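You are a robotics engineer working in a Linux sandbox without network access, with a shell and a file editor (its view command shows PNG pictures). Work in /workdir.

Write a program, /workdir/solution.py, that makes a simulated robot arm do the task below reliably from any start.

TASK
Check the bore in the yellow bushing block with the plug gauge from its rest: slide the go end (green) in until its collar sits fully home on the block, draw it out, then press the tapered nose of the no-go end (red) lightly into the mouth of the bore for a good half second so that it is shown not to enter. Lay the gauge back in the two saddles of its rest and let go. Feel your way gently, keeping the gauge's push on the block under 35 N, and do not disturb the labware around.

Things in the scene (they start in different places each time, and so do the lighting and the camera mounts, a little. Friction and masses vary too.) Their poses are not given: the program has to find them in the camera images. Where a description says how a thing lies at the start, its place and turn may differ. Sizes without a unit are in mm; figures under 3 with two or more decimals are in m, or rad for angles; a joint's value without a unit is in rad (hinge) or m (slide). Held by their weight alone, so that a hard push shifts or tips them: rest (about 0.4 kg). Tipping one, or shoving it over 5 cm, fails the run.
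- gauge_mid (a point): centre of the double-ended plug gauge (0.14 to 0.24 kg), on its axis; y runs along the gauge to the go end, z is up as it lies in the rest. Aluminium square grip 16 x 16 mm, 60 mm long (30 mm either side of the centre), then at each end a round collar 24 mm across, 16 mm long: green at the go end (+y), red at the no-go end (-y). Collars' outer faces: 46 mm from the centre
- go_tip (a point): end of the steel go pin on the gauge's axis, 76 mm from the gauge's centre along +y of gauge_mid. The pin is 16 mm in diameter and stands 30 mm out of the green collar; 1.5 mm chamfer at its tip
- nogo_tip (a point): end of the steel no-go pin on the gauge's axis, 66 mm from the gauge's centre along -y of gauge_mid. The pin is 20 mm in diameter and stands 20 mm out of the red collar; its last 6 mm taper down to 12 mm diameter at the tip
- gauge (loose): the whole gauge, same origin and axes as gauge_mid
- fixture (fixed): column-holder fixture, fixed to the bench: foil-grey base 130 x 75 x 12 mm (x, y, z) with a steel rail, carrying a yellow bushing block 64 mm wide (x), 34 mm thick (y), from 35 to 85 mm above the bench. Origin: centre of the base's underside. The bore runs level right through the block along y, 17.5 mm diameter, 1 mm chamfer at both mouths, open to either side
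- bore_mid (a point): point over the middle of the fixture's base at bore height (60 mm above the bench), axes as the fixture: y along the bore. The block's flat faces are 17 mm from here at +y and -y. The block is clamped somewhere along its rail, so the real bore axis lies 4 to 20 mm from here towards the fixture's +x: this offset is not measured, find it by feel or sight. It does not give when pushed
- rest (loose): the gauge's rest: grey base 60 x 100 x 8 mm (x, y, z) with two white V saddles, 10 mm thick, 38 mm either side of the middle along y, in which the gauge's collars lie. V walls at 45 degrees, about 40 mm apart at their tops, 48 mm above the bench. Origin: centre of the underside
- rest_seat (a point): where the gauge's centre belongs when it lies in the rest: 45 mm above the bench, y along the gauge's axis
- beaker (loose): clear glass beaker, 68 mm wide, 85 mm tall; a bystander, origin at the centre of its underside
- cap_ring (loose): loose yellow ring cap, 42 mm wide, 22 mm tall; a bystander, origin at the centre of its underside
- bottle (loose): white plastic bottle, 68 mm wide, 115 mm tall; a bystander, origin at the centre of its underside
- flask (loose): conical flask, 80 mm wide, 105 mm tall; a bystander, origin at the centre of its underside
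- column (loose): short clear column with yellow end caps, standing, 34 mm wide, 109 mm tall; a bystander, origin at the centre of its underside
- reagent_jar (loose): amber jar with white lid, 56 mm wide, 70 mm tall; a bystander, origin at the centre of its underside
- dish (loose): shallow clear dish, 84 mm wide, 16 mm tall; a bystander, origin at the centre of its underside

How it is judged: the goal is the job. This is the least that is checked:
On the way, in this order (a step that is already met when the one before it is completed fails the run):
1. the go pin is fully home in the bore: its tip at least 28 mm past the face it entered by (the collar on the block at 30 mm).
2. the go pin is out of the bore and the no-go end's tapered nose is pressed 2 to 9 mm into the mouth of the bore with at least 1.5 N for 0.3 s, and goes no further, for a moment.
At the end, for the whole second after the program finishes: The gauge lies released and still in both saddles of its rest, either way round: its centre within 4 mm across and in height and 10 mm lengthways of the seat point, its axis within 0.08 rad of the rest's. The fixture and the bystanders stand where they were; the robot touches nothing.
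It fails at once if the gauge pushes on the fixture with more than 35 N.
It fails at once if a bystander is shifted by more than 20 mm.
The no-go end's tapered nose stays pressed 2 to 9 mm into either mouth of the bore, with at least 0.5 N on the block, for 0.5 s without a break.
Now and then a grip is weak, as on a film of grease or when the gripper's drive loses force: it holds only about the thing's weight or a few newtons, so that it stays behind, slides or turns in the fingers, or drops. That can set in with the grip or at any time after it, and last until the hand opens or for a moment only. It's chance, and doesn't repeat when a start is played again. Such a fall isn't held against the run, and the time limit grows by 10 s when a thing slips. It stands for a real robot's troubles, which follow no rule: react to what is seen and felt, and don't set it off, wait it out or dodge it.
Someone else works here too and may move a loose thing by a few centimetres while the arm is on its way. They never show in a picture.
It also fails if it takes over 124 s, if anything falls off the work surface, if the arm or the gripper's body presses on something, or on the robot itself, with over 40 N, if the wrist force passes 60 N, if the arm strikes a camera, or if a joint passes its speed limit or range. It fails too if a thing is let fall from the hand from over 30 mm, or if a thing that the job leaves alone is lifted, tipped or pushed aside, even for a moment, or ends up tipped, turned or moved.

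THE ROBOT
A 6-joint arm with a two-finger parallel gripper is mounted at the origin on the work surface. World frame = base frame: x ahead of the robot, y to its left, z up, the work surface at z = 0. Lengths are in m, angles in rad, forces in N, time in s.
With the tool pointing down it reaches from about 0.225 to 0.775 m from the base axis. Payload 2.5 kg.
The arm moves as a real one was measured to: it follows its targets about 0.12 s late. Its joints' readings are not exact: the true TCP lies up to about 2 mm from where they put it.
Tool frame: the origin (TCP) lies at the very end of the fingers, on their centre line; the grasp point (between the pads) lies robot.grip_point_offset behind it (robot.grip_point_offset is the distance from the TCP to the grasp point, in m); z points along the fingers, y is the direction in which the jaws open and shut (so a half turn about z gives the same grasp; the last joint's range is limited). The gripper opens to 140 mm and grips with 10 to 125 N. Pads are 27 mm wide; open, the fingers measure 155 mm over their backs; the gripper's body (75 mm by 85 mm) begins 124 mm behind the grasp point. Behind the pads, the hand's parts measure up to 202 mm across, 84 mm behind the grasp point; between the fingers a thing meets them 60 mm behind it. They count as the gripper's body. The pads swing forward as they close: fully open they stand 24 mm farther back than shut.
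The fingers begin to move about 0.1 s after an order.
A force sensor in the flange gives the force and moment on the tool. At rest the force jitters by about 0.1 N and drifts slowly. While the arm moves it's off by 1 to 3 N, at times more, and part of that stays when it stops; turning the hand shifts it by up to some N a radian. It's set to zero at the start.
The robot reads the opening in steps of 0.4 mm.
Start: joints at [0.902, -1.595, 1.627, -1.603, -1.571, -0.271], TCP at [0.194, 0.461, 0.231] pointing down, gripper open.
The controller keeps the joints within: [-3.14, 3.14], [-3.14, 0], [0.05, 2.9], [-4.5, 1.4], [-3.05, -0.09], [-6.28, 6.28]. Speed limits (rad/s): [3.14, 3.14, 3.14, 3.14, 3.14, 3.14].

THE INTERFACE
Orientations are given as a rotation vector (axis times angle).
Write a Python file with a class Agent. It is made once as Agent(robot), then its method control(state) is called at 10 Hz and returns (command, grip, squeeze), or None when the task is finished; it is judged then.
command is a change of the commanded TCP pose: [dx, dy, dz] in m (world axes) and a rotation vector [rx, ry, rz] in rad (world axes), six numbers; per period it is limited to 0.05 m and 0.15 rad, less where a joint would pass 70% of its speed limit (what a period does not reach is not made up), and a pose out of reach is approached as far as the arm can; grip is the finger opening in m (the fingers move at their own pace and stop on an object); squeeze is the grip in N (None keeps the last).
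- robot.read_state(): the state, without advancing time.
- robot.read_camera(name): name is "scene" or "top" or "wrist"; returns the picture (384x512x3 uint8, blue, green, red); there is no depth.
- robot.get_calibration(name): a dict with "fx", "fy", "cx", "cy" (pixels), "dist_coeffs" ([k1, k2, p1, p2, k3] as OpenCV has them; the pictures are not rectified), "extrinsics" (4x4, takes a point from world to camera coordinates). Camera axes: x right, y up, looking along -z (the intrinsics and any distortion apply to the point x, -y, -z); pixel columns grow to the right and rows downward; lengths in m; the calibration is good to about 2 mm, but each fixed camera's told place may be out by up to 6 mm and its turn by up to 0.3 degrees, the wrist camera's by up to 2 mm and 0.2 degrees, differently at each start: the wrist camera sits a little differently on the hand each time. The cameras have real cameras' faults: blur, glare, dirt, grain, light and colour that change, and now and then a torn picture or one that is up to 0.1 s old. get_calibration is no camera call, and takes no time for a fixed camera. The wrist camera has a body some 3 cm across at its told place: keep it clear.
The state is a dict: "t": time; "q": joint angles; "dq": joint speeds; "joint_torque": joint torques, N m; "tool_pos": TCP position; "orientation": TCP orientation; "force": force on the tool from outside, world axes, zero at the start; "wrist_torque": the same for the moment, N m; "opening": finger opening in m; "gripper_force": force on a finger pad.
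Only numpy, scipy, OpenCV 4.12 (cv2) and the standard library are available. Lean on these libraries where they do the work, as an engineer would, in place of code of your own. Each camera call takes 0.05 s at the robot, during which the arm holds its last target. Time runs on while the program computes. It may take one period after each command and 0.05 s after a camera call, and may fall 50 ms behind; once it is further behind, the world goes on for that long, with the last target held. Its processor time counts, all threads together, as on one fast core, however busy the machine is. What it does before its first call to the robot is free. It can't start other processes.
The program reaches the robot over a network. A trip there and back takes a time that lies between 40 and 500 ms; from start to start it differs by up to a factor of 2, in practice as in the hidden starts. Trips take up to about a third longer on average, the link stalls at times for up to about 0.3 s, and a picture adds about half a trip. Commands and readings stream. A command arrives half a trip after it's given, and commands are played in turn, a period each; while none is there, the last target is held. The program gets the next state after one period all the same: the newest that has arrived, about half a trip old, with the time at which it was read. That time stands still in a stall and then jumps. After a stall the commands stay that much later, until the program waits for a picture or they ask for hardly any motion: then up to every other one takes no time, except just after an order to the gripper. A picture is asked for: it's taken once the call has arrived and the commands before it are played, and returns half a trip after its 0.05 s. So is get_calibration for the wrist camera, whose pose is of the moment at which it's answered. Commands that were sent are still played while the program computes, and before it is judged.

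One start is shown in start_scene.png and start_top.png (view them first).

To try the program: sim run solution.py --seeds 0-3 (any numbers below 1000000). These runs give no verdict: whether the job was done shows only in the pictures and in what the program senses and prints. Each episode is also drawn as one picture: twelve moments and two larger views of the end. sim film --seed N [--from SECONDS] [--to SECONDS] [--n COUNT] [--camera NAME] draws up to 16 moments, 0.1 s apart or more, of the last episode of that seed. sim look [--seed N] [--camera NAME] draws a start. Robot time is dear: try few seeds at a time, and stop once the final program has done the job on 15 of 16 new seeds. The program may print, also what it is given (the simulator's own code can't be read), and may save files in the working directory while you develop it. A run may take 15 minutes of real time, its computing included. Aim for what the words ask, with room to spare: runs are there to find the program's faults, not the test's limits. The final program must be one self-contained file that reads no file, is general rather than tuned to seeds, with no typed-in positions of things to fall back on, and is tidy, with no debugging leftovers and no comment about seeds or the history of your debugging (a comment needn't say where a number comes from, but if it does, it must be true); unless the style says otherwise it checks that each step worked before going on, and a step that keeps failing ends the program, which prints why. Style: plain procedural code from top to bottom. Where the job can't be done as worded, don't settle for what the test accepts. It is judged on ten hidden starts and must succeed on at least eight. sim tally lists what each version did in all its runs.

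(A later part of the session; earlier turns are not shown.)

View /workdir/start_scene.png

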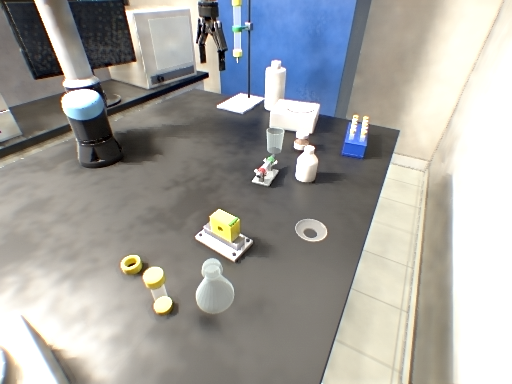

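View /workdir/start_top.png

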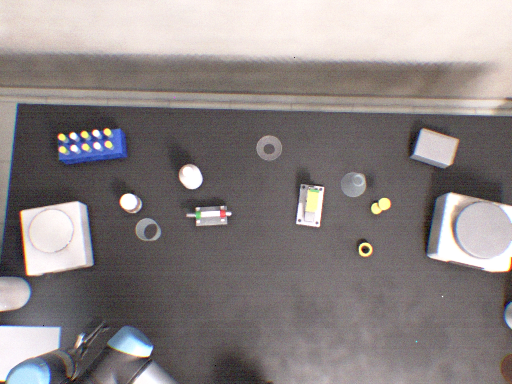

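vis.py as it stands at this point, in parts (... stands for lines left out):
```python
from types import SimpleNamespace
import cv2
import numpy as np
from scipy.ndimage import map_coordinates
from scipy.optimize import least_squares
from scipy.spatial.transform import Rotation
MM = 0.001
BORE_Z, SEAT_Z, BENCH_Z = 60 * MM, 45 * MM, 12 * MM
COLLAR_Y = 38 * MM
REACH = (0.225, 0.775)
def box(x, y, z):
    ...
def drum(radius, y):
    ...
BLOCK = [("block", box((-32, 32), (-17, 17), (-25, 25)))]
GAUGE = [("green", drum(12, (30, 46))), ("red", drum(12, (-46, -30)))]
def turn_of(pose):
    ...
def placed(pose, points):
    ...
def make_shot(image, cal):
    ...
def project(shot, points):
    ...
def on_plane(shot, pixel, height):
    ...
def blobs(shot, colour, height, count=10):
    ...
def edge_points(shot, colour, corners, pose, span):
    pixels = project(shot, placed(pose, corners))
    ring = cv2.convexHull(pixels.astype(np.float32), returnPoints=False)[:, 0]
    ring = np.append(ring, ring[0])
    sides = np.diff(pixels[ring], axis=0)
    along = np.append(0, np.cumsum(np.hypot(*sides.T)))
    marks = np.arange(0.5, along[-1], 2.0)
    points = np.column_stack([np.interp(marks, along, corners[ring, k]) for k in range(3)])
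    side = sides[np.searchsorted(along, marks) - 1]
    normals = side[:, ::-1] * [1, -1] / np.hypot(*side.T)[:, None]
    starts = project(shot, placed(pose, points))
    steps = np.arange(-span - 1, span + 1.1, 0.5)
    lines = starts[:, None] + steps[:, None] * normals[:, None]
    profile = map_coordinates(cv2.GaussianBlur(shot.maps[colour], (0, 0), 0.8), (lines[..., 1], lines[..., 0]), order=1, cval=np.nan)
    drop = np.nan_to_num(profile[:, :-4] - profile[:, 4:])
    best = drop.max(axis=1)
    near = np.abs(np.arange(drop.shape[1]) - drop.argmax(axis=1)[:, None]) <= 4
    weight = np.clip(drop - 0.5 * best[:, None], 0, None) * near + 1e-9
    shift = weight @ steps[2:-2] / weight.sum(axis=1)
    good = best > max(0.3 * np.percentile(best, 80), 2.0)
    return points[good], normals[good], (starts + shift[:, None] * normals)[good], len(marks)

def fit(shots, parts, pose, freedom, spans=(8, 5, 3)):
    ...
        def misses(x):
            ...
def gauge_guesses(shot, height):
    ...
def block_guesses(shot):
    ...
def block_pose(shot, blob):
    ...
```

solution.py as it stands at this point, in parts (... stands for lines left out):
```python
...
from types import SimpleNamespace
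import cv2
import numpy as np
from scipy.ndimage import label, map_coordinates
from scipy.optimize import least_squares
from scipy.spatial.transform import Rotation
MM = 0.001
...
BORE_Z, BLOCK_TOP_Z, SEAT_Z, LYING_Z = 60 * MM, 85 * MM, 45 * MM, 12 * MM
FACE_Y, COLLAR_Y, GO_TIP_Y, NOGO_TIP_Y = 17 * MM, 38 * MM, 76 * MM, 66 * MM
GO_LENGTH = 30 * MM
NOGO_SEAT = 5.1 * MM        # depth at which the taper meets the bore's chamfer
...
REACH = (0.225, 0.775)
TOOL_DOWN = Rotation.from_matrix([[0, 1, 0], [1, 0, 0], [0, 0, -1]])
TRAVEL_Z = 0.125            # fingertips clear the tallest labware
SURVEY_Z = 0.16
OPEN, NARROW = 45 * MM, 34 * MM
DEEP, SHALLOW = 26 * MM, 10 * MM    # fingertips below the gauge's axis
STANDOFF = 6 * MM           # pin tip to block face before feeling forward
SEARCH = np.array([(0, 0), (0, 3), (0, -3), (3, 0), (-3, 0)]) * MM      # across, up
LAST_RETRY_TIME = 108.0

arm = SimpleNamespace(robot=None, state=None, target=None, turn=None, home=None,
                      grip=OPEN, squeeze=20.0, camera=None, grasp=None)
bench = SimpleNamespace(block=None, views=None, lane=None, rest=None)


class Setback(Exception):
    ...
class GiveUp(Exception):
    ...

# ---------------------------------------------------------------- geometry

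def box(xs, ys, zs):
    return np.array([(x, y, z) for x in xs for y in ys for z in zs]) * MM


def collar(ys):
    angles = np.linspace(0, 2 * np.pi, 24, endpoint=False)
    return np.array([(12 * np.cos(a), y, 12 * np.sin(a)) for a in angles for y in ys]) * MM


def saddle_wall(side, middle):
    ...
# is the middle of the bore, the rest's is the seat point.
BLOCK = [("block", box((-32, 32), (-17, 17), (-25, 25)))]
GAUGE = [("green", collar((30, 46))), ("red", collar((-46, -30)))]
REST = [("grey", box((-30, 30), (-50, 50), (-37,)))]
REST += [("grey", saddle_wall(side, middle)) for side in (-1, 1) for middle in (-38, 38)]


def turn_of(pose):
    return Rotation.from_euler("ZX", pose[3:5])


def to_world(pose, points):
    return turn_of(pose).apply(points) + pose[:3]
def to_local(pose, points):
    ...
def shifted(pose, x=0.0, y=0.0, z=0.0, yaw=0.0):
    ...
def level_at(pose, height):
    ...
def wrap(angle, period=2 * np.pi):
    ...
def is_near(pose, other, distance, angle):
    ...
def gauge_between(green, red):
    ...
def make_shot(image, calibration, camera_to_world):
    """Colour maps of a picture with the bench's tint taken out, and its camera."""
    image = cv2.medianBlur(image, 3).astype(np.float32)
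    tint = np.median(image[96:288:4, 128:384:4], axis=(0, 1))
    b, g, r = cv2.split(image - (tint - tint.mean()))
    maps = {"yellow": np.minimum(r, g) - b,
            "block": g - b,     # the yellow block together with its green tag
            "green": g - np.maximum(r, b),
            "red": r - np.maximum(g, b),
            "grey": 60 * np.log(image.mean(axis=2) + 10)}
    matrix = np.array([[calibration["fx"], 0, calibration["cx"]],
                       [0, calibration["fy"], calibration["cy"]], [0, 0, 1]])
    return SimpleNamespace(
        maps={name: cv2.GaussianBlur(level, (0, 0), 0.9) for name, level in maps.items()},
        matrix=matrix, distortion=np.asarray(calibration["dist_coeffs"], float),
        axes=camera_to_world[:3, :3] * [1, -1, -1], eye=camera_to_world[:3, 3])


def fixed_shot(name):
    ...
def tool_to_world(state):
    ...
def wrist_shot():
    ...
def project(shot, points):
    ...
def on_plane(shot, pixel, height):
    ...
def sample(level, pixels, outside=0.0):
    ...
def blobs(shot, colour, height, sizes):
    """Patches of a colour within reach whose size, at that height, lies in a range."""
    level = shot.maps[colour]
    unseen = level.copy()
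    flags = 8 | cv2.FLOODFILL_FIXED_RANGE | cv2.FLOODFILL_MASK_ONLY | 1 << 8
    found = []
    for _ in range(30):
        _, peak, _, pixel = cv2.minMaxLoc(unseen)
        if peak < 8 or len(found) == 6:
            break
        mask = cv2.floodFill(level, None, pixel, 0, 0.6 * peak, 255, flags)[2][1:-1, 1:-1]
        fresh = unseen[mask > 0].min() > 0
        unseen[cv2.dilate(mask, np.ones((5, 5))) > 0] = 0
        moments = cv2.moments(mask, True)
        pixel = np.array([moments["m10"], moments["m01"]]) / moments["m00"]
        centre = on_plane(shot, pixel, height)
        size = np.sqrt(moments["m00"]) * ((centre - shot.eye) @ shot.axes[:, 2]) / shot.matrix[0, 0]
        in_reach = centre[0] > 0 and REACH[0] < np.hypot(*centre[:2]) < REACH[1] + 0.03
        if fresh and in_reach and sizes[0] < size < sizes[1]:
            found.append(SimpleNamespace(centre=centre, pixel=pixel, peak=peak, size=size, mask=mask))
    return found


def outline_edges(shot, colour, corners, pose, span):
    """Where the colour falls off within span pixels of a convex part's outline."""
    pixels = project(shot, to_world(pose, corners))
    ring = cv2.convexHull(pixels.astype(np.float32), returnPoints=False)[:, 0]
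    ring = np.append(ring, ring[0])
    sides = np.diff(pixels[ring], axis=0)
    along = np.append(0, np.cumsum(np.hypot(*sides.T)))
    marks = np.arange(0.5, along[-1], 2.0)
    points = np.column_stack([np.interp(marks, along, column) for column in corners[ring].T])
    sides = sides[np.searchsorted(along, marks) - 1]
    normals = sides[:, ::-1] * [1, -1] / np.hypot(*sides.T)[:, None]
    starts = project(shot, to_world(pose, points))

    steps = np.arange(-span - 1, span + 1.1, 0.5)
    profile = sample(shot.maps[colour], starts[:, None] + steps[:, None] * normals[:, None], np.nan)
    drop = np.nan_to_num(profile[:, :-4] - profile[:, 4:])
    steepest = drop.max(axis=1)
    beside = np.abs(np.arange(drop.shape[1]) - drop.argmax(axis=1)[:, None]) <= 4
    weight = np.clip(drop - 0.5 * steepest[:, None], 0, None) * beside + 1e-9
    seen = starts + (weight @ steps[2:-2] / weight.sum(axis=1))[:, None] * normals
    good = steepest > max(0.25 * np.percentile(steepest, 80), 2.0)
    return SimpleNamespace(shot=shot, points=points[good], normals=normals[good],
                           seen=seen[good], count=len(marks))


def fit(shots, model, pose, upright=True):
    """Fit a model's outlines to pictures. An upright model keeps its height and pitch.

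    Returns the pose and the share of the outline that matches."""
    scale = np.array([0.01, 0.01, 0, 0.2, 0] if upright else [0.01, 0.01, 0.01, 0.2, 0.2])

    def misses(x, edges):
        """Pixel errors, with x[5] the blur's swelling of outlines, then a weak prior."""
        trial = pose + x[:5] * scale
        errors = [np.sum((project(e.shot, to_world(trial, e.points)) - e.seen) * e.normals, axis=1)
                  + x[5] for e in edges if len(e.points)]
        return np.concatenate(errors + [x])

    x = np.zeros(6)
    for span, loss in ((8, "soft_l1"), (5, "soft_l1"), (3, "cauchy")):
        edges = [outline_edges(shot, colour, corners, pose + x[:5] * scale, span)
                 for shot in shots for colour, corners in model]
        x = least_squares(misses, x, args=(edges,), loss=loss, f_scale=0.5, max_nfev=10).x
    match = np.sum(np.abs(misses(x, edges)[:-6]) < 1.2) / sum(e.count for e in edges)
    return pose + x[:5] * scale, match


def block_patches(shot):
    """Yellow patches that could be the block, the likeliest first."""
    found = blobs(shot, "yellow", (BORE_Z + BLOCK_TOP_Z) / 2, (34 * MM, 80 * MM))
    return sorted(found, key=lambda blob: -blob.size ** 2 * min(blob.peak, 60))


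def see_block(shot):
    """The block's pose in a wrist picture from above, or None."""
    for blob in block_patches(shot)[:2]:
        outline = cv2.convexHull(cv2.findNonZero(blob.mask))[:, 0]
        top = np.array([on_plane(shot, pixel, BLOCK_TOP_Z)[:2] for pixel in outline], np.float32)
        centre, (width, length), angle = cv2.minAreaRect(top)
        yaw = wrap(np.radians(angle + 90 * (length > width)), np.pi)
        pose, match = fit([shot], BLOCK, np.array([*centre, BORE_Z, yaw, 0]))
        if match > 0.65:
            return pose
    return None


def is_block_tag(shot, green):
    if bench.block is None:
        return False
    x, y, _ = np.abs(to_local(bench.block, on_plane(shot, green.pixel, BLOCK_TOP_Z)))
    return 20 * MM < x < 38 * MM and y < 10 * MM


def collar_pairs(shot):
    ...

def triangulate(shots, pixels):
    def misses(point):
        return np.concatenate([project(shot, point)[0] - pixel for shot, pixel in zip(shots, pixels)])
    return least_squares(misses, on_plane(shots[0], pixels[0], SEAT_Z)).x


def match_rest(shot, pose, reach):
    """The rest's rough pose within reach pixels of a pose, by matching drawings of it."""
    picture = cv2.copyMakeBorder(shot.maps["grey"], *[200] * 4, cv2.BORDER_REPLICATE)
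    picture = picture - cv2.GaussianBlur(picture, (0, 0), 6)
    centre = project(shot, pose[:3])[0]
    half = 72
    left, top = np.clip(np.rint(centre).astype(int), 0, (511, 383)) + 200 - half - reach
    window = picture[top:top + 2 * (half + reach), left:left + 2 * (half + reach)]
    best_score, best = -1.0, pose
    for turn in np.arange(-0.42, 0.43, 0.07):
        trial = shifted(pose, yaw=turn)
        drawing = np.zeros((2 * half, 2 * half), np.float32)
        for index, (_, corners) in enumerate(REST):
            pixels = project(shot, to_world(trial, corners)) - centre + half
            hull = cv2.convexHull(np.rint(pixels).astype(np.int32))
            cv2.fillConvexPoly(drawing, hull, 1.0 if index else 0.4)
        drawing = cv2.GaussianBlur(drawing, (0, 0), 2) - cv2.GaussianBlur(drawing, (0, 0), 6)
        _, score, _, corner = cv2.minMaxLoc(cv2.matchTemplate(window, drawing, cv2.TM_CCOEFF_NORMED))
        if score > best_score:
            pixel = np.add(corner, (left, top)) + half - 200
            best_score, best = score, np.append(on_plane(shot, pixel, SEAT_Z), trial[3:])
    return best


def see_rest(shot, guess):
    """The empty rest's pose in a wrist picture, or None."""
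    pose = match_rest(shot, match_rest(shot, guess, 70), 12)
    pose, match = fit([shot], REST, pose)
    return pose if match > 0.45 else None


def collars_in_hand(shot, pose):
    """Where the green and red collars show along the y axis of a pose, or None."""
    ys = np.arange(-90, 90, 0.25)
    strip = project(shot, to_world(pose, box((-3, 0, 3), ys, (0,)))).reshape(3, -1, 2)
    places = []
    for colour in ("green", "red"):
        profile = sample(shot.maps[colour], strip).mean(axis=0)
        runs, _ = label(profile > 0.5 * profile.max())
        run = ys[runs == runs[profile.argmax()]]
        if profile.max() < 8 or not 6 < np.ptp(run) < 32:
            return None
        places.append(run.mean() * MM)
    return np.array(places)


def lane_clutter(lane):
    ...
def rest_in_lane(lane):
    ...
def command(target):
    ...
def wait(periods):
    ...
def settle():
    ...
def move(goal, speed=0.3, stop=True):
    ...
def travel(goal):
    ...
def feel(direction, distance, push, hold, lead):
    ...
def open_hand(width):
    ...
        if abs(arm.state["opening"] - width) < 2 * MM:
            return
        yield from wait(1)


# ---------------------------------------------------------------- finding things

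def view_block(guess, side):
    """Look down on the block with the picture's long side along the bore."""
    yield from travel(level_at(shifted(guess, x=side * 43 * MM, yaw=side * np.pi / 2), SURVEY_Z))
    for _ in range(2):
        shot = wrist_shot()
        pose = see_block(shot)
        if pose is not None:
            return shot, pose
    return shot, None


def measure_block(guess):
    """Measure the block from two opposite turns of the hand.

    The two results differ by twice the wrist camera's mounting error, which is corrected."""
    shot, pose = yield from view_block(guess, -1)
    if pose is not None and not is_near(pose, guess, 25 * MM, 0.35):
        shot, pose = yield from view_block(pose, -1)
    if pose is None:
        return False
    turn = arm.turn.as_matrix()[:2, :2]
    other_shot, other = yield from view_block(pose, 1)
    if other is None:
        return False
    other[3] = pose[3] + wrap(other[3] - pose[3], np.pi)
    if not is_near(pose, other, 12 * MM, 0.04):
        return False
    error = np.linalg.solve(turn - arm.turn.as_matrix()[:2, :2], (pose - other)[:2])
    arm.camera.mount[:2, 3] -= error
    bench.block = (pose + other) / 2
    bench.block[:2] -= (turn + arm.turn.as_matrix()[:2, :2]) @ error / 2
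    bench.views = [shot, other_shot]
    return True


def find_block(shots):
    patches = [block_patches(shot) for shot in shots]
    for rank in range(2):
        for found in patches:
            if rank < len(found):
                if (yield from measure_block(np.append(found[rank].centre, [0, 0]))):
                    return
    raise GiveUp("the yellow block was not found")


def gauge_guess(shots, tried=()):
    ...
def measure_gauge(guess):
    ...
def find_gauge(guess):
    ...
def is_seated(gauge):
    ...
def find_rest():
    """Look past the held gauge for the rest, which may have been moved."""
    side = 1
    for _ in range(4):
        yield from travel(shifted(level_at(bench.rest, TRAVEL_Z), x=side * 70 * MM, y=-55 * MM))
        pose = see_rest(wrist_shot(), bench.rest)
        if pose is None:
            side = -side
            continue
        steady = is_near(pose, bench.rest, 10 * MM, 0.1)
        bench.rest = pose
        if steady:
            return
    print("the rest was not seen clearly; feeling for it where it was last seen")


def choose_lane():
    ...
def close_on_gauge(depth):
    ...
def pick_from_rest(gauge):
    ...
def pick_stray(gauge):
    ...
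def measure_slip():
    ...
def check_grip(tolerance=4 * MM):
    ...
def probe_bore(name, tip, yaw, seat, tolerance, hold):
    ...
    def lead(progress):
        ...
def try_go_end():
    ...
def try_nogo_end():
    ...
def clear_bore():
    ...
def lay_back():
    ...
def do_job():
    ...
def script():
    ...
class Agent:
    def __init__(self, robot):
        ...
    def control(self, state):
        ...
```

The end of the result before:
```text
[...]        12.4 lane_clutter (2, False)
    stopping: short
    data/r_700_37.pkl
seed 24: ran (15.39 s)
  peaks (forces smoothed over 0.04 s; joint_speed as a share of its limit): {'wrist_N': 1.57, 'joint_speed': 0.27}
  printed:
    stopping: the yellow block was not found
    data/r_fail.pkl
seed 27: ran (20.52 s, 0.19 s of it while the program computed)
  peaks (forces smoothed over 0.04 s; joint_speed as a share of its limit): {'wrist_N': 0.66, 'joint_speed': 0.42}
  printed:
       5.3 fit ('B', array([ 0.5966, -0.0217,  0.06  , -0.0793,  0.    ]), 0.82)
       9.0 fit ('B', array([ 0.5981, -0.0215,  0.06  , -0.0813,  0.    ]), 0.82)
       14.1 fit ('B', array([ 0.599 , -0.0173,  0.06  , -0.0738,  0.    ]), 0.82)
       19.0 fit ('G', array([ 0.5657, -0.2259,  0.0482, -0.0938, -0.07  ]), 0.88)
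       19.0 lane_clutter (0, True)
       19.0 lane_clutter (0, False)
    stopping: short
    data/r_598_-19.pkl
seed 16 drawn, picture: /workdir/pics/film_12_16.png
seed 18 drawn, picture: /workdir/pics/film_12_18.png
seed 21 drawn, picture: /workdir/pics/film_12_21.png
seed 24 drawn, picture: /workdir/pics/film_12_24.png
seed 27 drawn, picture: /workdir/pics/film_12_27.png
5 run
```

```bash
cd /workdir; python3 - <<'E'
import pickle,cv2,numpy as np
I=[]
for f in ['fail','598_-19']:
    for d in pickle.load(open(f'data/r_{f}.pkl','rb'))['shots']:
        im=d[1].copy(); cv2.putText(im,d[0],(5,15),0,.5,(0,255,255)); I.append(im)
while len(I)%4: I.append(I[0]*0)
cv2.imwrite('m.png',np.vstack([np.hstack(I[i:i+4]) for i in range(0,len(I),4)]))
E
```

View /workdir/m.png

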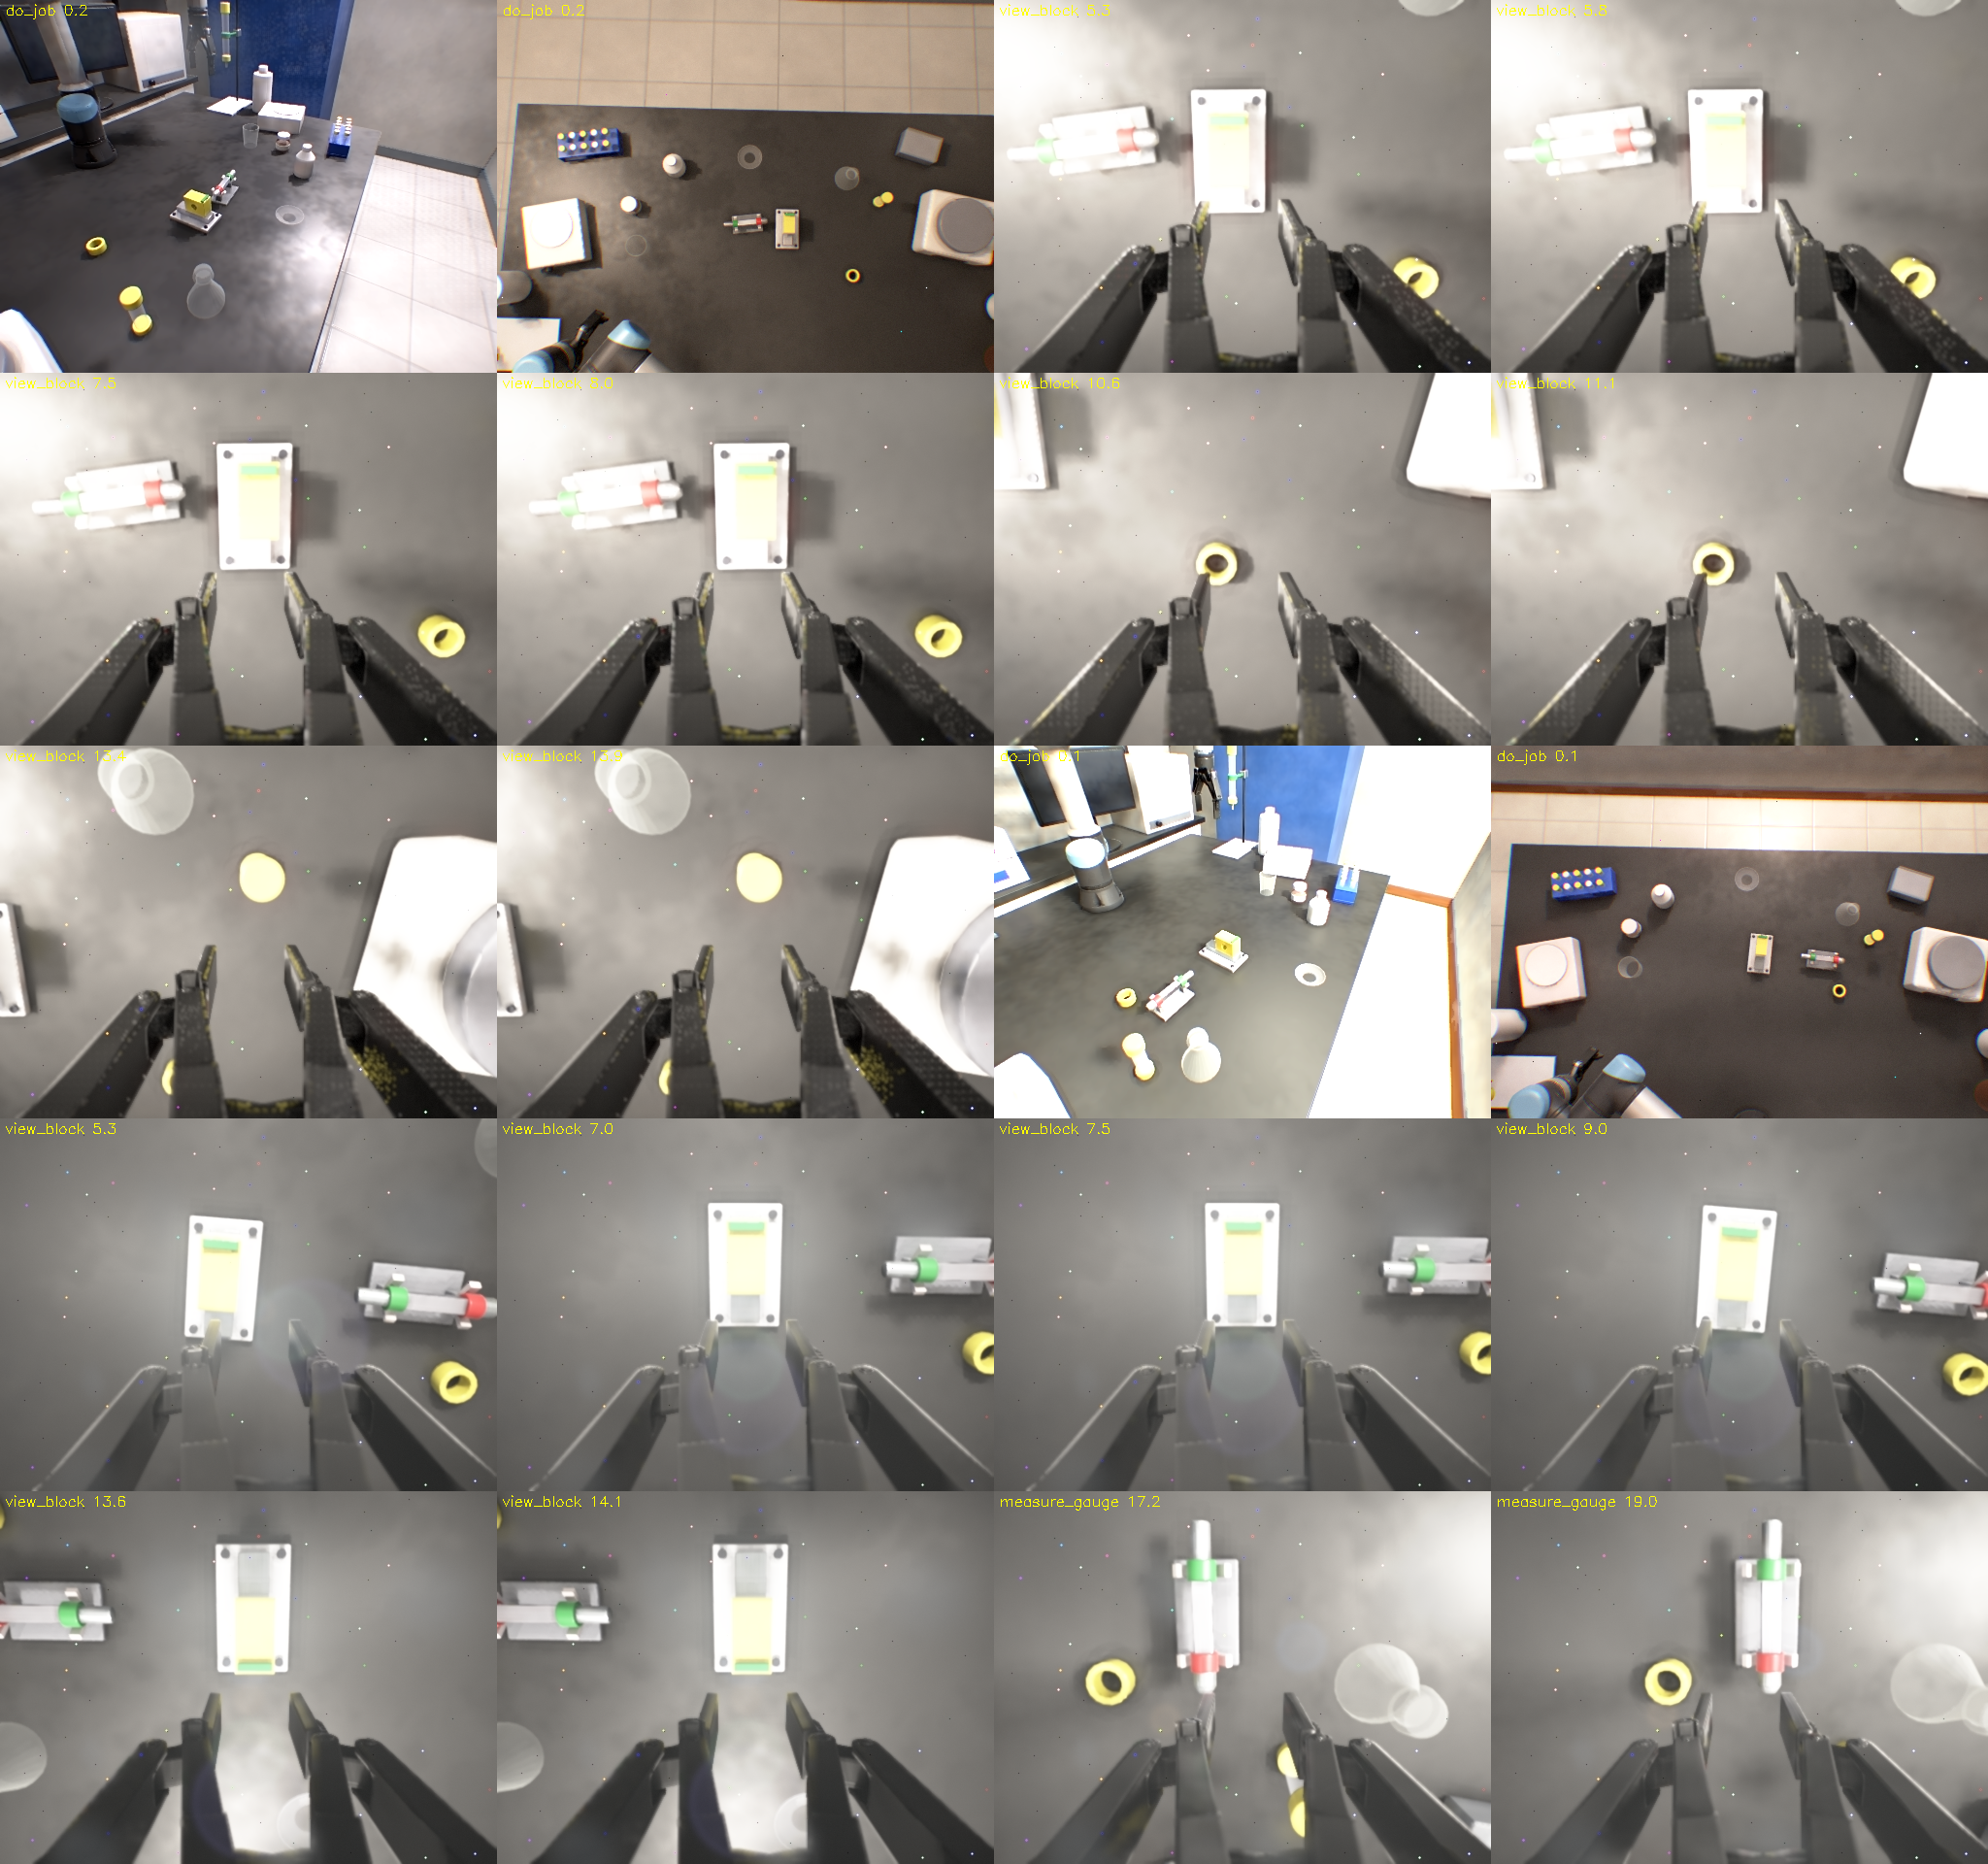

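```bash
cd /workdir; cat > t3.py <<'E'
from solution import *
import pickle,glob
np.set_printoptions(precision=4,suppress=True,linewidth=200)
I=[]
for f,ks in (('fail',(2,4)),('598_-19',(3,6)),('665_121',(2,))):
    S=pickle.load(open(f'data/r_{f}.pkl','rb'))['shots']
    for k in ks:
        s=make_shot(*S[k][1:4]); print(f,k,S[k][1][125,262],S[k][1][150,262],[(b.pixel,round(b.peak),round(b.size*1e3)) for b in blobs(s,'yellow',.072,(.005,.2))])
        I.append(np.vstack([cv2.resize(x[60:220,190:330],None,fx=2.5,fy=2.5) for x in [S[k][1]]+[cv2.cvtColor(np.clip(s.maps[m]*3+40,0,255).astype('u1'),cv2.COLOR_GRAY2BGR) for m in ('yellow','block')]]))
cv2.imwrite('m.png',np.hstack(I))
for f in sorted(glob.glob('data/r_[0-9]*')):
    S=[x for x in pickle.load(open(f,'rb'))['shots'] if x[0].startswith('measure_g')][:2]
    sh=[make_shot(*x[1:4]) for x in S]; P=[collar_pairs(s)[0] for s in sh]
    g=triangulate(sh,[p.green.pixel for p in P]); r=triangulate(sh,[p.red.pixel for p in P])
    print(f,g,r,np.linalg.norm(g-r),fit(sh,GAUGE,gauge_between(g,r),False), fit(sh,GAUGE,level_at(gauge_between(g,r),.045)))
E
python3 t3.py
```

View /workdir/m.png

```text
fail 2 [201 228 236] [236 250 255] [(array([439.3099, 290.4423]), 113, 18), (array([426.3695, 273.4677]), 109, 18), (array([214.5741, 222.5802]), 64, 11), (array([456.8421, 322.2368]), 46, 6), (array([246.7773, 129.5859]), 38, 14), (array([237.4521, 367.5342]), 28, 9)]
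fail 4 [229 255 255] [235 255 255] [(array([454.3731, 268.6196]), 120, 33), (array([270.5194, 105.5403]), 58, 15), (array([209.9231, 267.4615]), 42, 10), (array([303.1257, 222.4973]), 40, 12), (array([248.5862, 370.3103]), 39, 14), (array([291.1848, 370.0543]), 37, 10)]
598_-19 3 [225 255 255] [230 255 255] [(array([497.47  , 239.7479]), 114, 28), (array([254.8752, 123.039 ]), 55, 21), (array([252.0116, 370.9709]), 17, 13), (array([219.6781, 226.5236]), 15, 14), (array([307.8698, 222.8159]), 11, 16), (array([323.8972, 265.8738]), 11, 14)]
598_-19 6 [227 255 255] [227 255 255] [(array([ 1.4658, 28.2603]), 80, 7), (array([265.049 , 166.5406]), 56, 23), (array([221.8259, 224.8543]), 22, 14), (array([307.5795, 222.0636]), 17, 15), (array([323.5143, 263.0762]), 11, 9), (array([214.1034, 262.3448]), 8, 7)]
665_121 2 [50 90 76] [62 84 89] [(array([237.4615, 161.1733]), 64, 46), (array([ 68.0534, 128.9271]), 18, 57), (array([219.7488, 218.3892]), 16, 13)]
data/r_598_-19.pkl [ 0.5642 -0.1872  0.0493] [ 0.5567 -0.2641  0.0491] 0.07722080522809557 (array([ 0.5657, -0.2259,  0.0482, -0.0938, -0.07  ]), np.float64(0.8762376237623762)) (array([ 0.5658, -0.2259,  0.045 , -0.0944,  0.    ]), np.float64(0.7878787878787878))
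data/r_665_121.pkl [0.4358 0.1638 0.0435] [0.4346 0.0836 0.0387] 0.08032349651398647 (array([ 0.4355,  0.1252,  0.0492, -0.006 , -0.1035]), np.float64(0.9696969696969697)) (array([ 0.4355,  0.1249,  0.045 , -0.0058,  0.    ]), np.float64(0.7727272727272727))
data/r_700_37.pkl [ 0.4803 -0.0086  0.0471] [ 0.4984 -0.0839  0.049 ] 0.07740241939138633 (array([ 0.4887, -0.0461,  0.0486,  0.2386, -0.0871]), np.float64(0.975)) (array([ 0.4887, -0.0466,  0.045 ,  0.2364,  0.    ]), np.float64(0.7777777777777778))
data/r_726_85.pkl [0.5228 0.0436 0.0475] [ 0.5054 -0.0324  0.0469] 0.07799010161425352 (array([ 0.514 ,  0.006 ,  0.05  , -0.2221, -0.0397]), np.float64(0.995049504950495)) (array([ 0.5141,  0.0061,  0.045 , -0.2207,  0.    ]), np.float64(0.7878787878787878))
```

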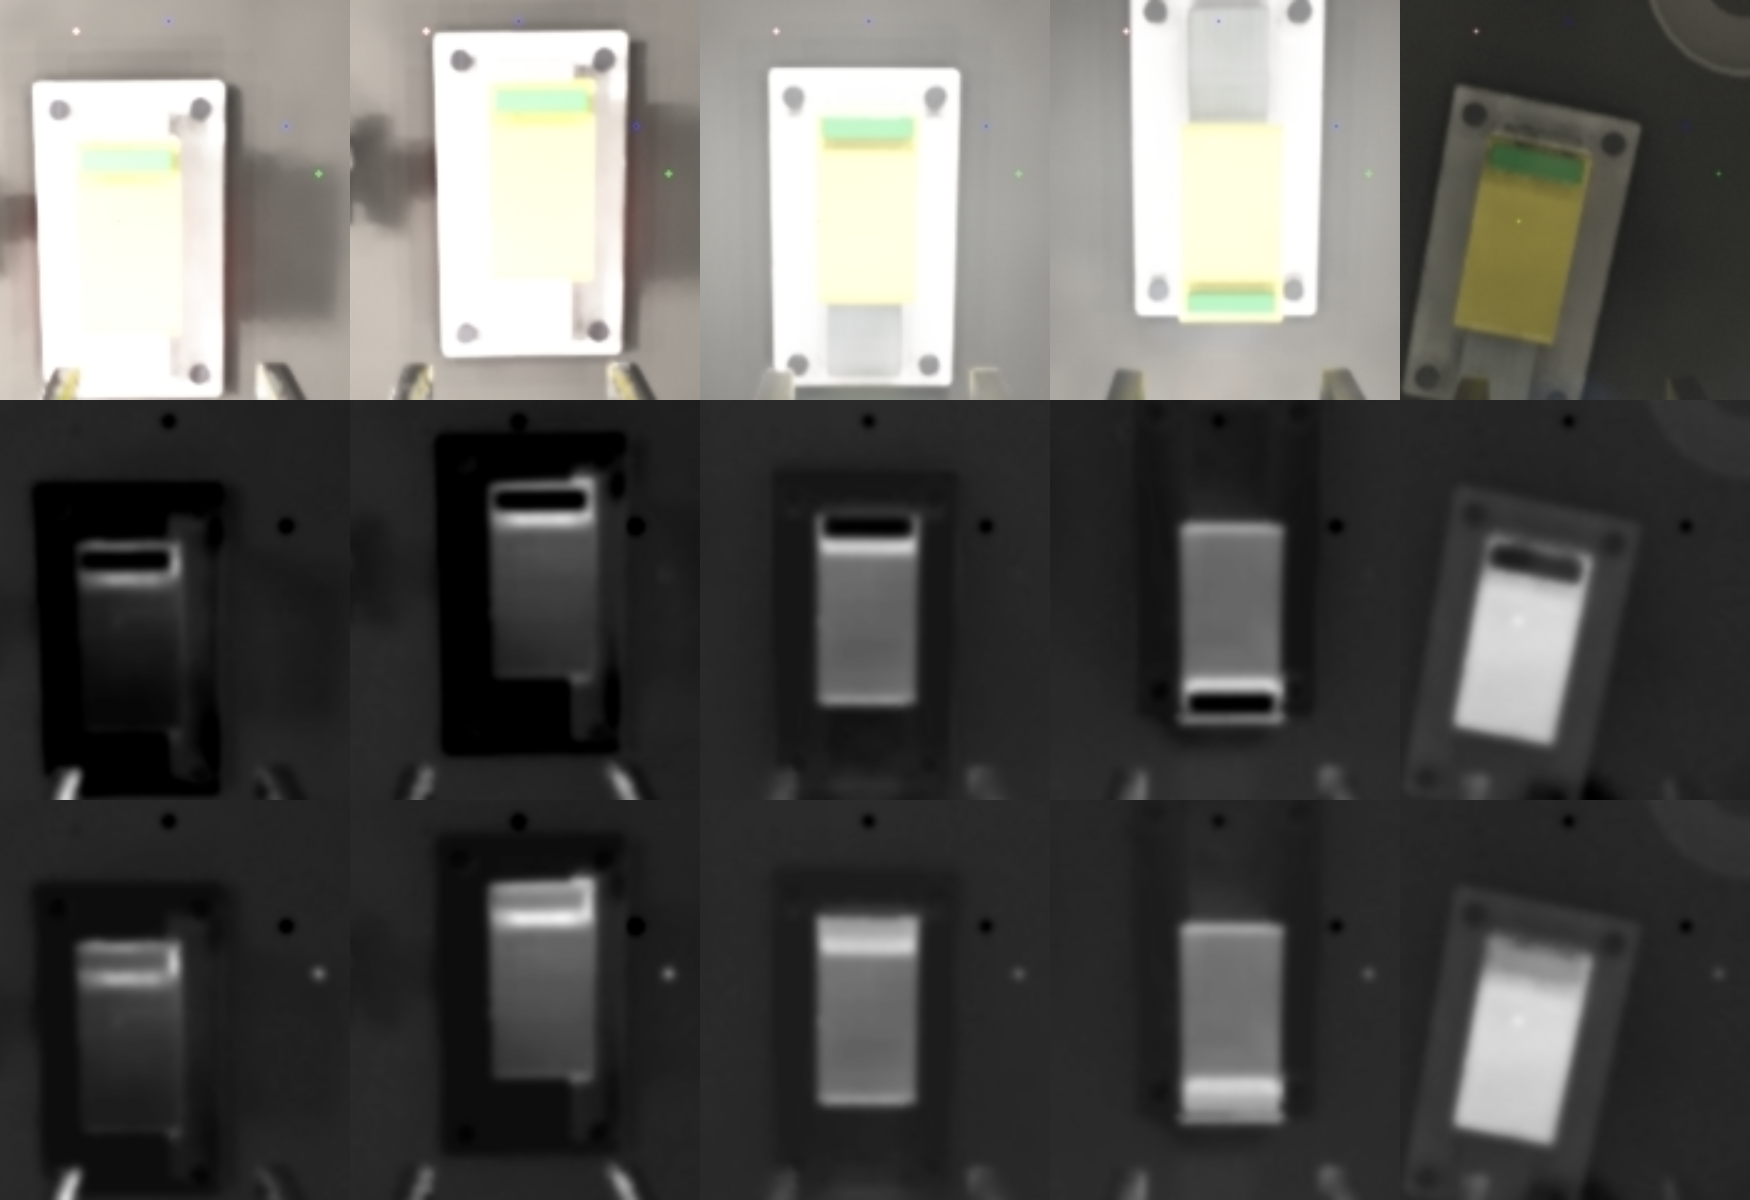

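```bash
cd /workdir; cat > t4.py <<'E'
from solution import *
import pickle,glob
np.set_printoptions(precision=1,suppress=True,linewidth=200)
for f in ['726_85','700_37','665_121']:
    S=[x for x in pickle.load(open(f'data/r_{f}.pkl','rb'))['shots'] if x[0].startswith('view_b')]
    for x in S:
        s=make_shot(*x[1:4]); p=see_block(s)
        xs=np.arange(15,40,.1); ys=np.arange(-22,22,.1)
        for z in (25,27,29):
            a=sample(s.maps['green'],project(s,to_world(p,box(xs,(-5,0,5),(z,))))).reshape(-1,3).mean(1); r=xs[a>a.max()/2]
            b=sample(s.maps['green'],project(s,to_world(p,box((r.mean(),),ys,(z,))))); q=ys[b>b.max()/2]
            print(f,to_local(p,s.eye)*1e3,z,r[[0,-1]],q[[0,-1]])
E
python3 t4.py
```

```text
726_85 [ 43.5 -10.2 323.5] 25 [22.7 30.5] [-14.9  15.1]
726_85 [ 43.5 -10.2 323.5] 27 [22.9 30.6] [-14.9  15. ]
726_85 [ 43.5 -10.2 323.5] 29 [23.  30.7] [-14.9  14.8]
726_85 [-37.1  -6.9 323.5] 25 [22.7 31. ] [-15.5  15. ]
726_85 [-37.1  -6.9 323.5] 27 [22.3 30.5] [-15.4  14.9]
726_85 [-37.1  -6.9 323.5] 29 [21.9 30.1] [-15.3  14.7]
700_37 [ 27.8  22.6 323.5] 25 [22.  29.4] [-15.1  14.6]
700_37 [ 27.8  22.6 323.5] 27 [22.  29.4] [-14.8  14.7]
700_37 [ 27.8  22.6 323.5] 29 [22.1 29.3] [-14.6  14.7]
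700_37 [-32.4  -7.7 323.5] 25 [22.4 30.1] [-14.8  14.6]
700_37 [-32.4  -7.7 323.5] 27 [22.  29.6] [-14.7  14.5]
700_37 [-32.4  -7.7 323.5] 29 [21.7 29.2] [-14.7  14.3]
665_121 [ 43.1  -0.9 323.5] 25 [22.7 30. ] [-14.4  15.2]
665_121 [ 43.1  -0.9 323.5] 27 [22.9 30.1] [-14.3  15.1]
665_121 [ 43.1  -0.9 323.5] 29 [23.  30.2] [-14.2  15. ]
665_121 [-36.9  -7.7 323.5] 25 [22.4 30.8] [-14.7  15. ]
665_121 [-36.9  -7.7 323.5] 27 [22.  30.3] [-14.6  14.9]
665_121 [-36.9  -7.7 323.5] 29 [21.7 29.9] [-14.6  14.7]
```

```bash
cd /workdir; python3 - <<'E'
s=open('solution.py').read()
def cut(a,b,new):
    global s
    i=s.index(a); j=s.index(b,i); s=s[:i]+new+s[j:]
def rep(a,b):
    global s
    assert s.count(a)==1,a
    s=s.replace(a,b)
cut("def collar(ys)","def turn_of",'''def part(colour, corners, solid=True):
    """A piece of a model: a convex solid, or a surface with its corners in order."""
    return SimpleNamespace(colour=colour, corners=corners, solid=solid)


def collar_top(colour, middle):
    """The lit upper half of a collar; its end faces lie in shade."""
    angles = np.linspace(0, np.pi, 13)
    arc = np.column_stack([12 * np.cos(angles), np.full(13, middle), 12 * np.sin(angles)])
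    return part(colour, np.vstack([arc + [0, 8, 0], arc[::-1] - [0, 8, 0]]) * MM, solid=False)


def saddle_wall(side, middle):
    section = ((0, -17), (20, 3), (24, -1), (0, -25))
    corners = [(side * x, middle + y, z) for x, z in section for y in (-5, 5)]
    return part("grey", np.array(corners) * MM)


# The block's origin is the middle of the bore; the green tag on its top still shows when
# glare washes the yellow out. The rest's origin is the seat point.
BLOCK = [part("block", box((-32, 32), (-17, 17), (-25, 25))),
         part("green", box((22, 30), (-15, 15), (26,)))]
GAUGE = [collar_top("green", 38), collar_top("red", -38)]
REST = [part("grey", box((-30, 30), (-50, 50), (-37,)))]
REST += [saddle_wall(side, middle) for side in (-1, 1) for middle in (-38, 38)]


''')
rep('''    b, g, r = cv2.split(image - (tint - tint.mean()))
    maps = {"yellow": np.minimum(r, g) - b,
''','''    unclipped = np.clip((255 - image.max(axis=2, keepdims=True)) / 25, 0, 1)
    b, g, r = cv2.split(image - unclipped * (tint - tint.mean()))
    maps = {"yellow": cv2.morphologyEx(np.minimum(r, g) - b, cv2.MORPH_OPEN, np.ones((5, 5))),
''')
rep("peak=peak, size=size, mask=mask))","peak=peak, size=size))")
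cut("def outline_edges","    sides = np.diff",'''def outline(shot, piece, pose):
    """A part's corners in the picture, and the order of those on its outline."""
    pixels = project(shot, to_world(pose, piece.corners)).astype(np.float32)
    if piece.solid:
        return pixels, cv2.convexHull(pixels, returnPoints=False)[:, 0]
    return pixels, np.arange(len(pixels))[::1 if cv2.contourArea(pixels, True) > 0 else -1]


def outline_edges(shot, piece, pose, span):
    """Where a part's colour falls off within span pixels of its outline."""
    pixels, ring = outline(shot, piece, pose)
    ring = np.append(ring, ring[0])
''')
rep("for column in corners[ring].T])","for column in piece.corners[ring].T])")
cut("    profile = sample(shot.maps[colour], starts","    weight = np.clip(drop",'''    lines = starts[:, None] + steps[:, None] * normals[:, None]
    profile = sample(shot.maps[piece.colour], lines, np.nan)
    drop = np.nan_to_num(profile[:, :-4] - profile[:, 4:])
    # A fall to the background counts for more than one between two shades of the part.
    chosen = np.nan_to_num(drop - 0.5 * profile[:, 4:], nan=-np.inf).argmax(axis=1)
    if piece.colour == "grey":
        chosen = drop.argmax(axis=1)
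    beside = np.abs(np.arange(drop.shape[1]) - chosen[:, None]) <= 4
    steepest = (drop * beside).max(axis=1)
''')
rep('''outline_edges(shot, colour, corners, pose + x[:5] * scale, span)
                 for shot in shots for colour, corners in model]''','''outline_edges(shot, piece, pose + x[:5] * scale, span)
                 for shot in shots for piece in model]''')
rep("0.25 * np.percentile(steepest, 80)","0.2 * np.percentile(steepest, 75)")
cut("def see_block","def is_block_tag",'''def match_model(shot, model, pose, reach, turns):
    """A model's rough pose within reach pixels of a pose, by matching drawings of it."""
    half, border = 72, 200
    centre = project(shot, pose[:3])[0]
    corner = np.clip(np.rint(centre).astype(int), 0, (511, 383)) - half - reach
    left, top = corner + border
    windows = {}
    for colour in {piece.colour for piece in model}:
        level = cv2.copyMakeBorder(shot.maps[colour], *[border] * 4, cv2.BORDER_REPLICATE)
        level = np.sqrt(level[top:top + 2 * (half + reach), left:left + 2 * (half + reach)].clip(4))
        windows[colour] = level - cv2.GaussianBlur(level, (0, 0), 6)

    best_score, best = -np.inf, pose
    for turn in turns:
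        trial = shifted(pose, yaw=turn)
        scores = 0
        for colour, window in windows.items():
            drawing = np.zeros((2 * half, 2 * half), np.float32)
            for piece in model:
                if piece.colour == colour:      # later parts are drawn brighter than the first
                    pixels, ring = outline(shot, piece, trial)
                    cv2.fillPoly(drawing, [np.rint(pixels[ring] - centre + half).astype(np.int32)],
                                 0.4 if piece is model[0] else 1.0)
            drawing = cv2.GaussianBlur(drawing, (0, 0), 2) - cv2.GaussianBlur(drawing, (0, 0), 6)
            scores = scores + cv2.matchTemplate(window, drawing, cv2.TM_CCORR) / np.linalg.norm(drawing)
        _, score, _, pixel = cv2.minMaxLoc(scores)
        if score > best_score:
            best_score = score
            best = np.append(on_plane(shot, corner + pixel + half, pose[2]), trial[3:])
    return best


def see_model(shot, model, guess, turn_range):
    """An upright model's pose near a guess in a wrist picture, or None."""
    pose = match_model(shot, model, guess, 70, np.arange(-turn_range, turn_range + 0.01, 0.14))
    pose = match_model(shot, model, pose, 10, (-0.07, 0, 0.07))
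    pose, match = fit([shot], model, pose)
    return pose if match > 0.45 else None


''')
cut("def match_rest","def collars_in_hand","")
rep("see_rest(wrist_shot(), bench.rest)","see_model(wrist_shot(), REST, bench.rest, 0.42)")
rep("def view_block(guess, side):","def view_block(guess, side, turn_range):")
rep("see_block(shot)\n        if pose","see_model(shot, BLOCK, guess, turn_range)\n        if pose")
rep("view_block(guess, -1)","view_block(guess, -1, np.pi)")
rep("view_block(pose, -1)","view_block(pose, -1, 0.0)")
rep("view_block(pose, 1)","view_block(pose, 1, 0.0)")
rep("np.append(found[rank].centre, [0, 0]))):","np.array([*found[rank].centre[:2], BORE_Z, 0, 0]))):")
rep("pose[3] + wrap(other[3] - pose[3], np.pi)","pose[3] + wrap(other[3] - pose[3])")
rep("x, y, _ = np.abs(to_local(bench.block, on_plane(shot, green.pixel, BLOCK_TOP_Z)))\n    return 20 * MM < x < 38 * MM and y < 10 * MM","x, y, _ = to_local(bench.block, on_plane(shot, green.pixel, BLOCK_TOP_Z))\n    return 16 * MM < x < 36 * MM and abs(y) < 10 * MM")
rep("LAST_RETRY_TIME = 108.0","LAST_RETRY_TIME = 104.0")
open('solution.py','w').write(s)
E
cat > t5.py <<'E'
import solution
from solution import *
import pickle,glob,time
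np.set_printoptions(precision=4,suppress=True,linewidth=200)
f0=solution.fit
def ff(*a,**k):
    r=f0(*a,**k); print('     fit',a[2],r); return r
solution.fit=ff
for f in sorted(glob.glob('data/r_*')):
    print(f)
    A=pickle.load(open(f,'rb'))['shots']
    for x in A[:2]:
        s=make_shot(*x[1:4]); print('  fixed',[(b.centre[:2],round(b.size*1e3),round(b.peak)) for b in block_patches(s)[:3]],[(p.pose,round(p.score)) for p in collar_pairs(s)[:2]])
    for x in [x for x in A if x[0].startswith('view_b')]:
        s=make_shot(*x[1:4]); t=time.time()
        see_model(s,BLOCK,np.array([*shifted(x[4],y=.043)[:2],.06,0,0]),np.pi)
    print(time.time()-t)
    S=[x for x in A if x[0].startswith('measure_g')][:2]
    if not S: continue
    sh=[make_shot(*x[1:4]) for x in S]; P=[collar_pairs(s)[0] for s in sh]
    g=triangulate(sh,[p.green.pixel for p in P]); r=triangulate(sh,[p.red.pixel for p in P])
    print('  G',np.linalg.norm(g-r),fit(sh,GAUGE,gauge_between(g,r),False), fit(sh,GAUGE,level_at(gauge_between(g,r),.045)))
E
python3 t5.py
```

```text
data/r_598_-19.pkl
  fixed [(array([ 0.6125, -0.0482]), 44, 138), (array([ 0.5208, -0.3098]), 36, 92), (array([0.5463, 0.3559]), 56, 11)] [(array([ 0.5788, -0.229 ,  0.045 , -0.0892,  0.    ]), 49), (array([ 0.5685, -0.2245,  0.045 , -0.3862,  0.    ]), 45)]
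  fixed [(array([ 0.6007, -0.0255]), 45, 119), (array([ 0.5697, -0.5628]), 74, 21), (array([ 0.64  , -0.3925]), 42, 124)] [(array([ 0.5711, -0.2348,  0.045 , -0.1055,  0.    ]), 54), (array([ 0.6434, -0.3971,  0.045 ,  0.2506,  0.    ]), 10)]
     fit [ 0.6005 -0.022   0.06   -0.0616  0.    ] (array([ 0.6003, -0.022 ,  0.06  , -0.0774,  0.    ]), np.float64(0.8622754491017964))
     fit [ 0.5999 -0.0216  0.06   -0.0616  0.    ] (array([ 0.6003, -0.0216,  0.06  , -0.0823,  0.    ]), np.float64(0.8690476190476191))
     fit [ 0.5999 -0.0217  0.06   -0.0616  0.    ] (array([ 0.6003, -0.0216,  0.06  , -0.0822,  0.    ]), np.float64(0.8690476190476191))
     fit [ 0.6004 -0.0218  0.06   -0.0616  0.    ] (array([ 0.6004, -0.0217,  0.06  , -0.0811,  0.    ]), np.float64(0.8630952380952381))
     fit [ 0.5995 -0.0175  0.06   -0.0616  0.    ] (array([ 0.5994, -0.0173,  0.06  , -0.0752,  0.    ]), np.float64(0.8614457831325302))
     fit [ 0.5996 -0.0175  0.06   -0.0616  0.    ] (array([ 0.5994, -0.0173,  0.06  , -0.0752,  0.    ]), np.float64(0.8674698795180723))
0.31679725646972656
  G 0.07723969325225274 (array([ 0.5657, -0.2259,  0.0431, -0.0937, -0.0035]), np.float64(0.9545454545454546)) (array([ 0.5656, -0.2258,  0.045 , -0.0949,  0.    ]), np.float64(0.91))
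data/r_665_121.pkl
  fixed [(array([0.6718, 0.1031]), 58, 123), (array([0.7092, 0.2272]), 70, 16), (array([ 0.5789, -0.3353]), 35, 42)] [(array([ 0.4369,  0.1316,  0.045 , -0.0283,  0.    ]), 38)]
  fixed [(array([0.6624, 0.1227]), 46, 42), (array([ 0.1557, -0.6958]), 62, 20), (array([ 0.5914, -0.3501]), 42, 14)] [(array([ 0.4394,  0.1277,  0.045 , -0.0945,  0.    ]), 58)]
     fit [ 0.6637  0.1197  0.06   -0.2016  0.    ] (array([ 0.6639,  0.1197,  0.06  , -0.2033,  0.    ]), np.float64(0.9461077844311377))
     fit [ 0.6659  0.1207  0.06   -0.2016  0.    ] (array([ 0.6665,  0.1213,  0.06  , -0.1995,  0.    ]), np.float64(0.9817073170731707))
0.2969484329223633
  G 0.08032349651398647 (array([ 0.4357,  0.1253,  0.0443, -0.0056, -0.0197]), np.float64(0.8979591836734694)) (array([ 0.4357,  0.1254,  0.045 , -0.0061,  0.    ]), np.float64(0.8894472361809045))
data/r_700_37.pkl
  fixed [(array([0.6979, 0.046 ]), 47, 102), (array([ 0.4461, -0.3733]), 39, 65), (array([ 0.5556, -0.3932]), 37, 103)] [(array([ 0.4802, -0.0352,  0.045 ,  0.2085,  0.    ]), 33), (array([ 0.5687, -0.3904,  0.045 ,  0.8521,  0.    ]), 8)]
  fixed [(array([0.7022, 0.043 ]), 44, 111), (array([ 0.5861, -0.3944]), 42, 119), (array([ 0.1603, -0.7   ]), 64, 11)] [(array([ 0.494 , -0.0408,  0.045 ,  0.2256,  0.    ]), 64), (array([ 0.5896, -0.4002,  0.045 ,  0.0732,  0.    ]), 10)]
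     fit [ 0.7006  0.0353  0.06   -0.2016  0.    ] (array([ 0.7006,  0.0356,  0.06  , -0.1978,  0.    ]), np.float64(0.9880952380952381))
     fit [ 0.6992  0.0382  0.06   -0.2016  0.    ] (array([ 0.699 ,  0.0379,  0.06  , -0.1989,  0.    ]), np.float64(0.9879518072289156))
0.3611736297607422
  G 0.07740241939138633 (array([ 0.4885, -0.0463,  0.0433,  0.2331, -0.0386]), np.float64(0.9285714285714286)) (array([ 0.4883, -0.046 ,  0.045 ,  0.2365,  0.    ]), np.float64(0.9393939393939394))
data/r_726_85.pkl
  fixed [(array([0.7325, 0.0653]), 61, 111), (array([ 0.5206, -0.3593]), 38, 70), (array([ 0.562 , -0.3215]), 38, 88)] [(array([ 0.517 ,  0.0102,  0.045 , -0.2409,  0.    ]), 45)]
  fixed [(array([0.7194, 0.0774]), 46, 111), (array([ 0.5755, -0.3404]), 43, 84), (array([ 0.3194, -0.6524]), 67, 18)] [(array([ 0.5103, -0.0018,  0.045 , -0.2238,  0.    ]), 75)]
     fit [ 0.7253  0.0845  0.06   -0.0616  0.    ] (array([ 0.7251,  0.0845,  0.06  , -0.0724,  0.    ]), np.float64(1.0))
     fit [ 0.7276  0.0849  0.06   -0.0616  0.    ] (array([ 0.7278,  0.0855,  0.06  , -0.0747,  0.    ]), np.float64(1.0))
0.2933225631713867
  G 0.07796394300791179 (array([ 0.5141,  0.0058,  0.0438, -0.2241, -0.0456]), np.float64(0.8686868686868687)) (array([ 0.514 ,  0.0061,  0.045 , -0.2199,  0.    ]), np.float64(0.91))
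data/r_fail.pkl
  fixed [(array([ 0.5596, -0.0976]), 61, 108), (array([ 0.4536, -0.3262]), 39, 90), (array([ 0.6157, -0.379 ]), 38, 110)] [(array([0.5501, 0.0545, 0.045 , 0.0946, 0.    ]), 38), (array([ 0.5481, -0.0126,  0.045 ,  2.9579,  0.    ]), 29)]
  fixed [(array([ 0.5401, -0.0765]), 45, 125), (array([ 0.6286, -0.3794]), 42, 120), (array([0.118, 0.782]), 43, 34)] [(array([0.5452, 0.0574, 0.045 , 0.1159, 0.    ]), 60), (array([ 0.6327, -0.3836,  0.045 ,  0.2175,  0.    ]), 9)]
     fit [ 0.553  -0.0849  0.06    0.0084  0.    ] (array([ 0.553 , -0.0845,  0.06  ,  0.0273,  0.    ]), np.float64(0.9161676646706587))
     fit [ 0.553  -0.0849  0.06    0.0084  0.    ] (array([ 0.553 , -0.0843,  0.06  ,  0.0206,  0.    ]), np.float64(0.9461077844311377))
     fit [ 0.553  -0.0835  0.06    0.0084  0.    ] (array([ 0.5535, -0.0838,  0.06  ,  0.0207,  0.    ]), np.float64(0.9411764705882353))
     fit [ 0.553  -0.0835  0.06    0.0084  0.    ] (array([ 0.5535, -0.0839,  0.06  ,  0.0213,  0.    ]), np.float64(0.9411764705882353))
     fit [ 0.4185 -0.32    0.06    2.1084  0.    ] (array([ 0.417 , -0.3175,  0.06  ,  2.1036,  0.    ]), np.float64(0.34146341463414637))
     fit [ 0.4185 -0.32    0.06    2.1084  0.    ] (array([ 0.4169, -0.3173,  0.06  ,  2.1017,  0.    ]), np.float64(0.3231707317073171))
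     fit [ 0.6412 -0.3765  0.06   -1.8816  0.    ] (array([ 0.6418, -0.375 ,  0.06  , -1.8941,  0.    ]), np.float64(0.2916666666666667))
     fit [ 0.6412 -0.3765  0.06   -1.8816  0.    ] (array([ 0.6417, -0.3751,  0.06  , -1.8894,  0.    ]), np.float64(0.2857142857142857))
0.47029685974121094
```

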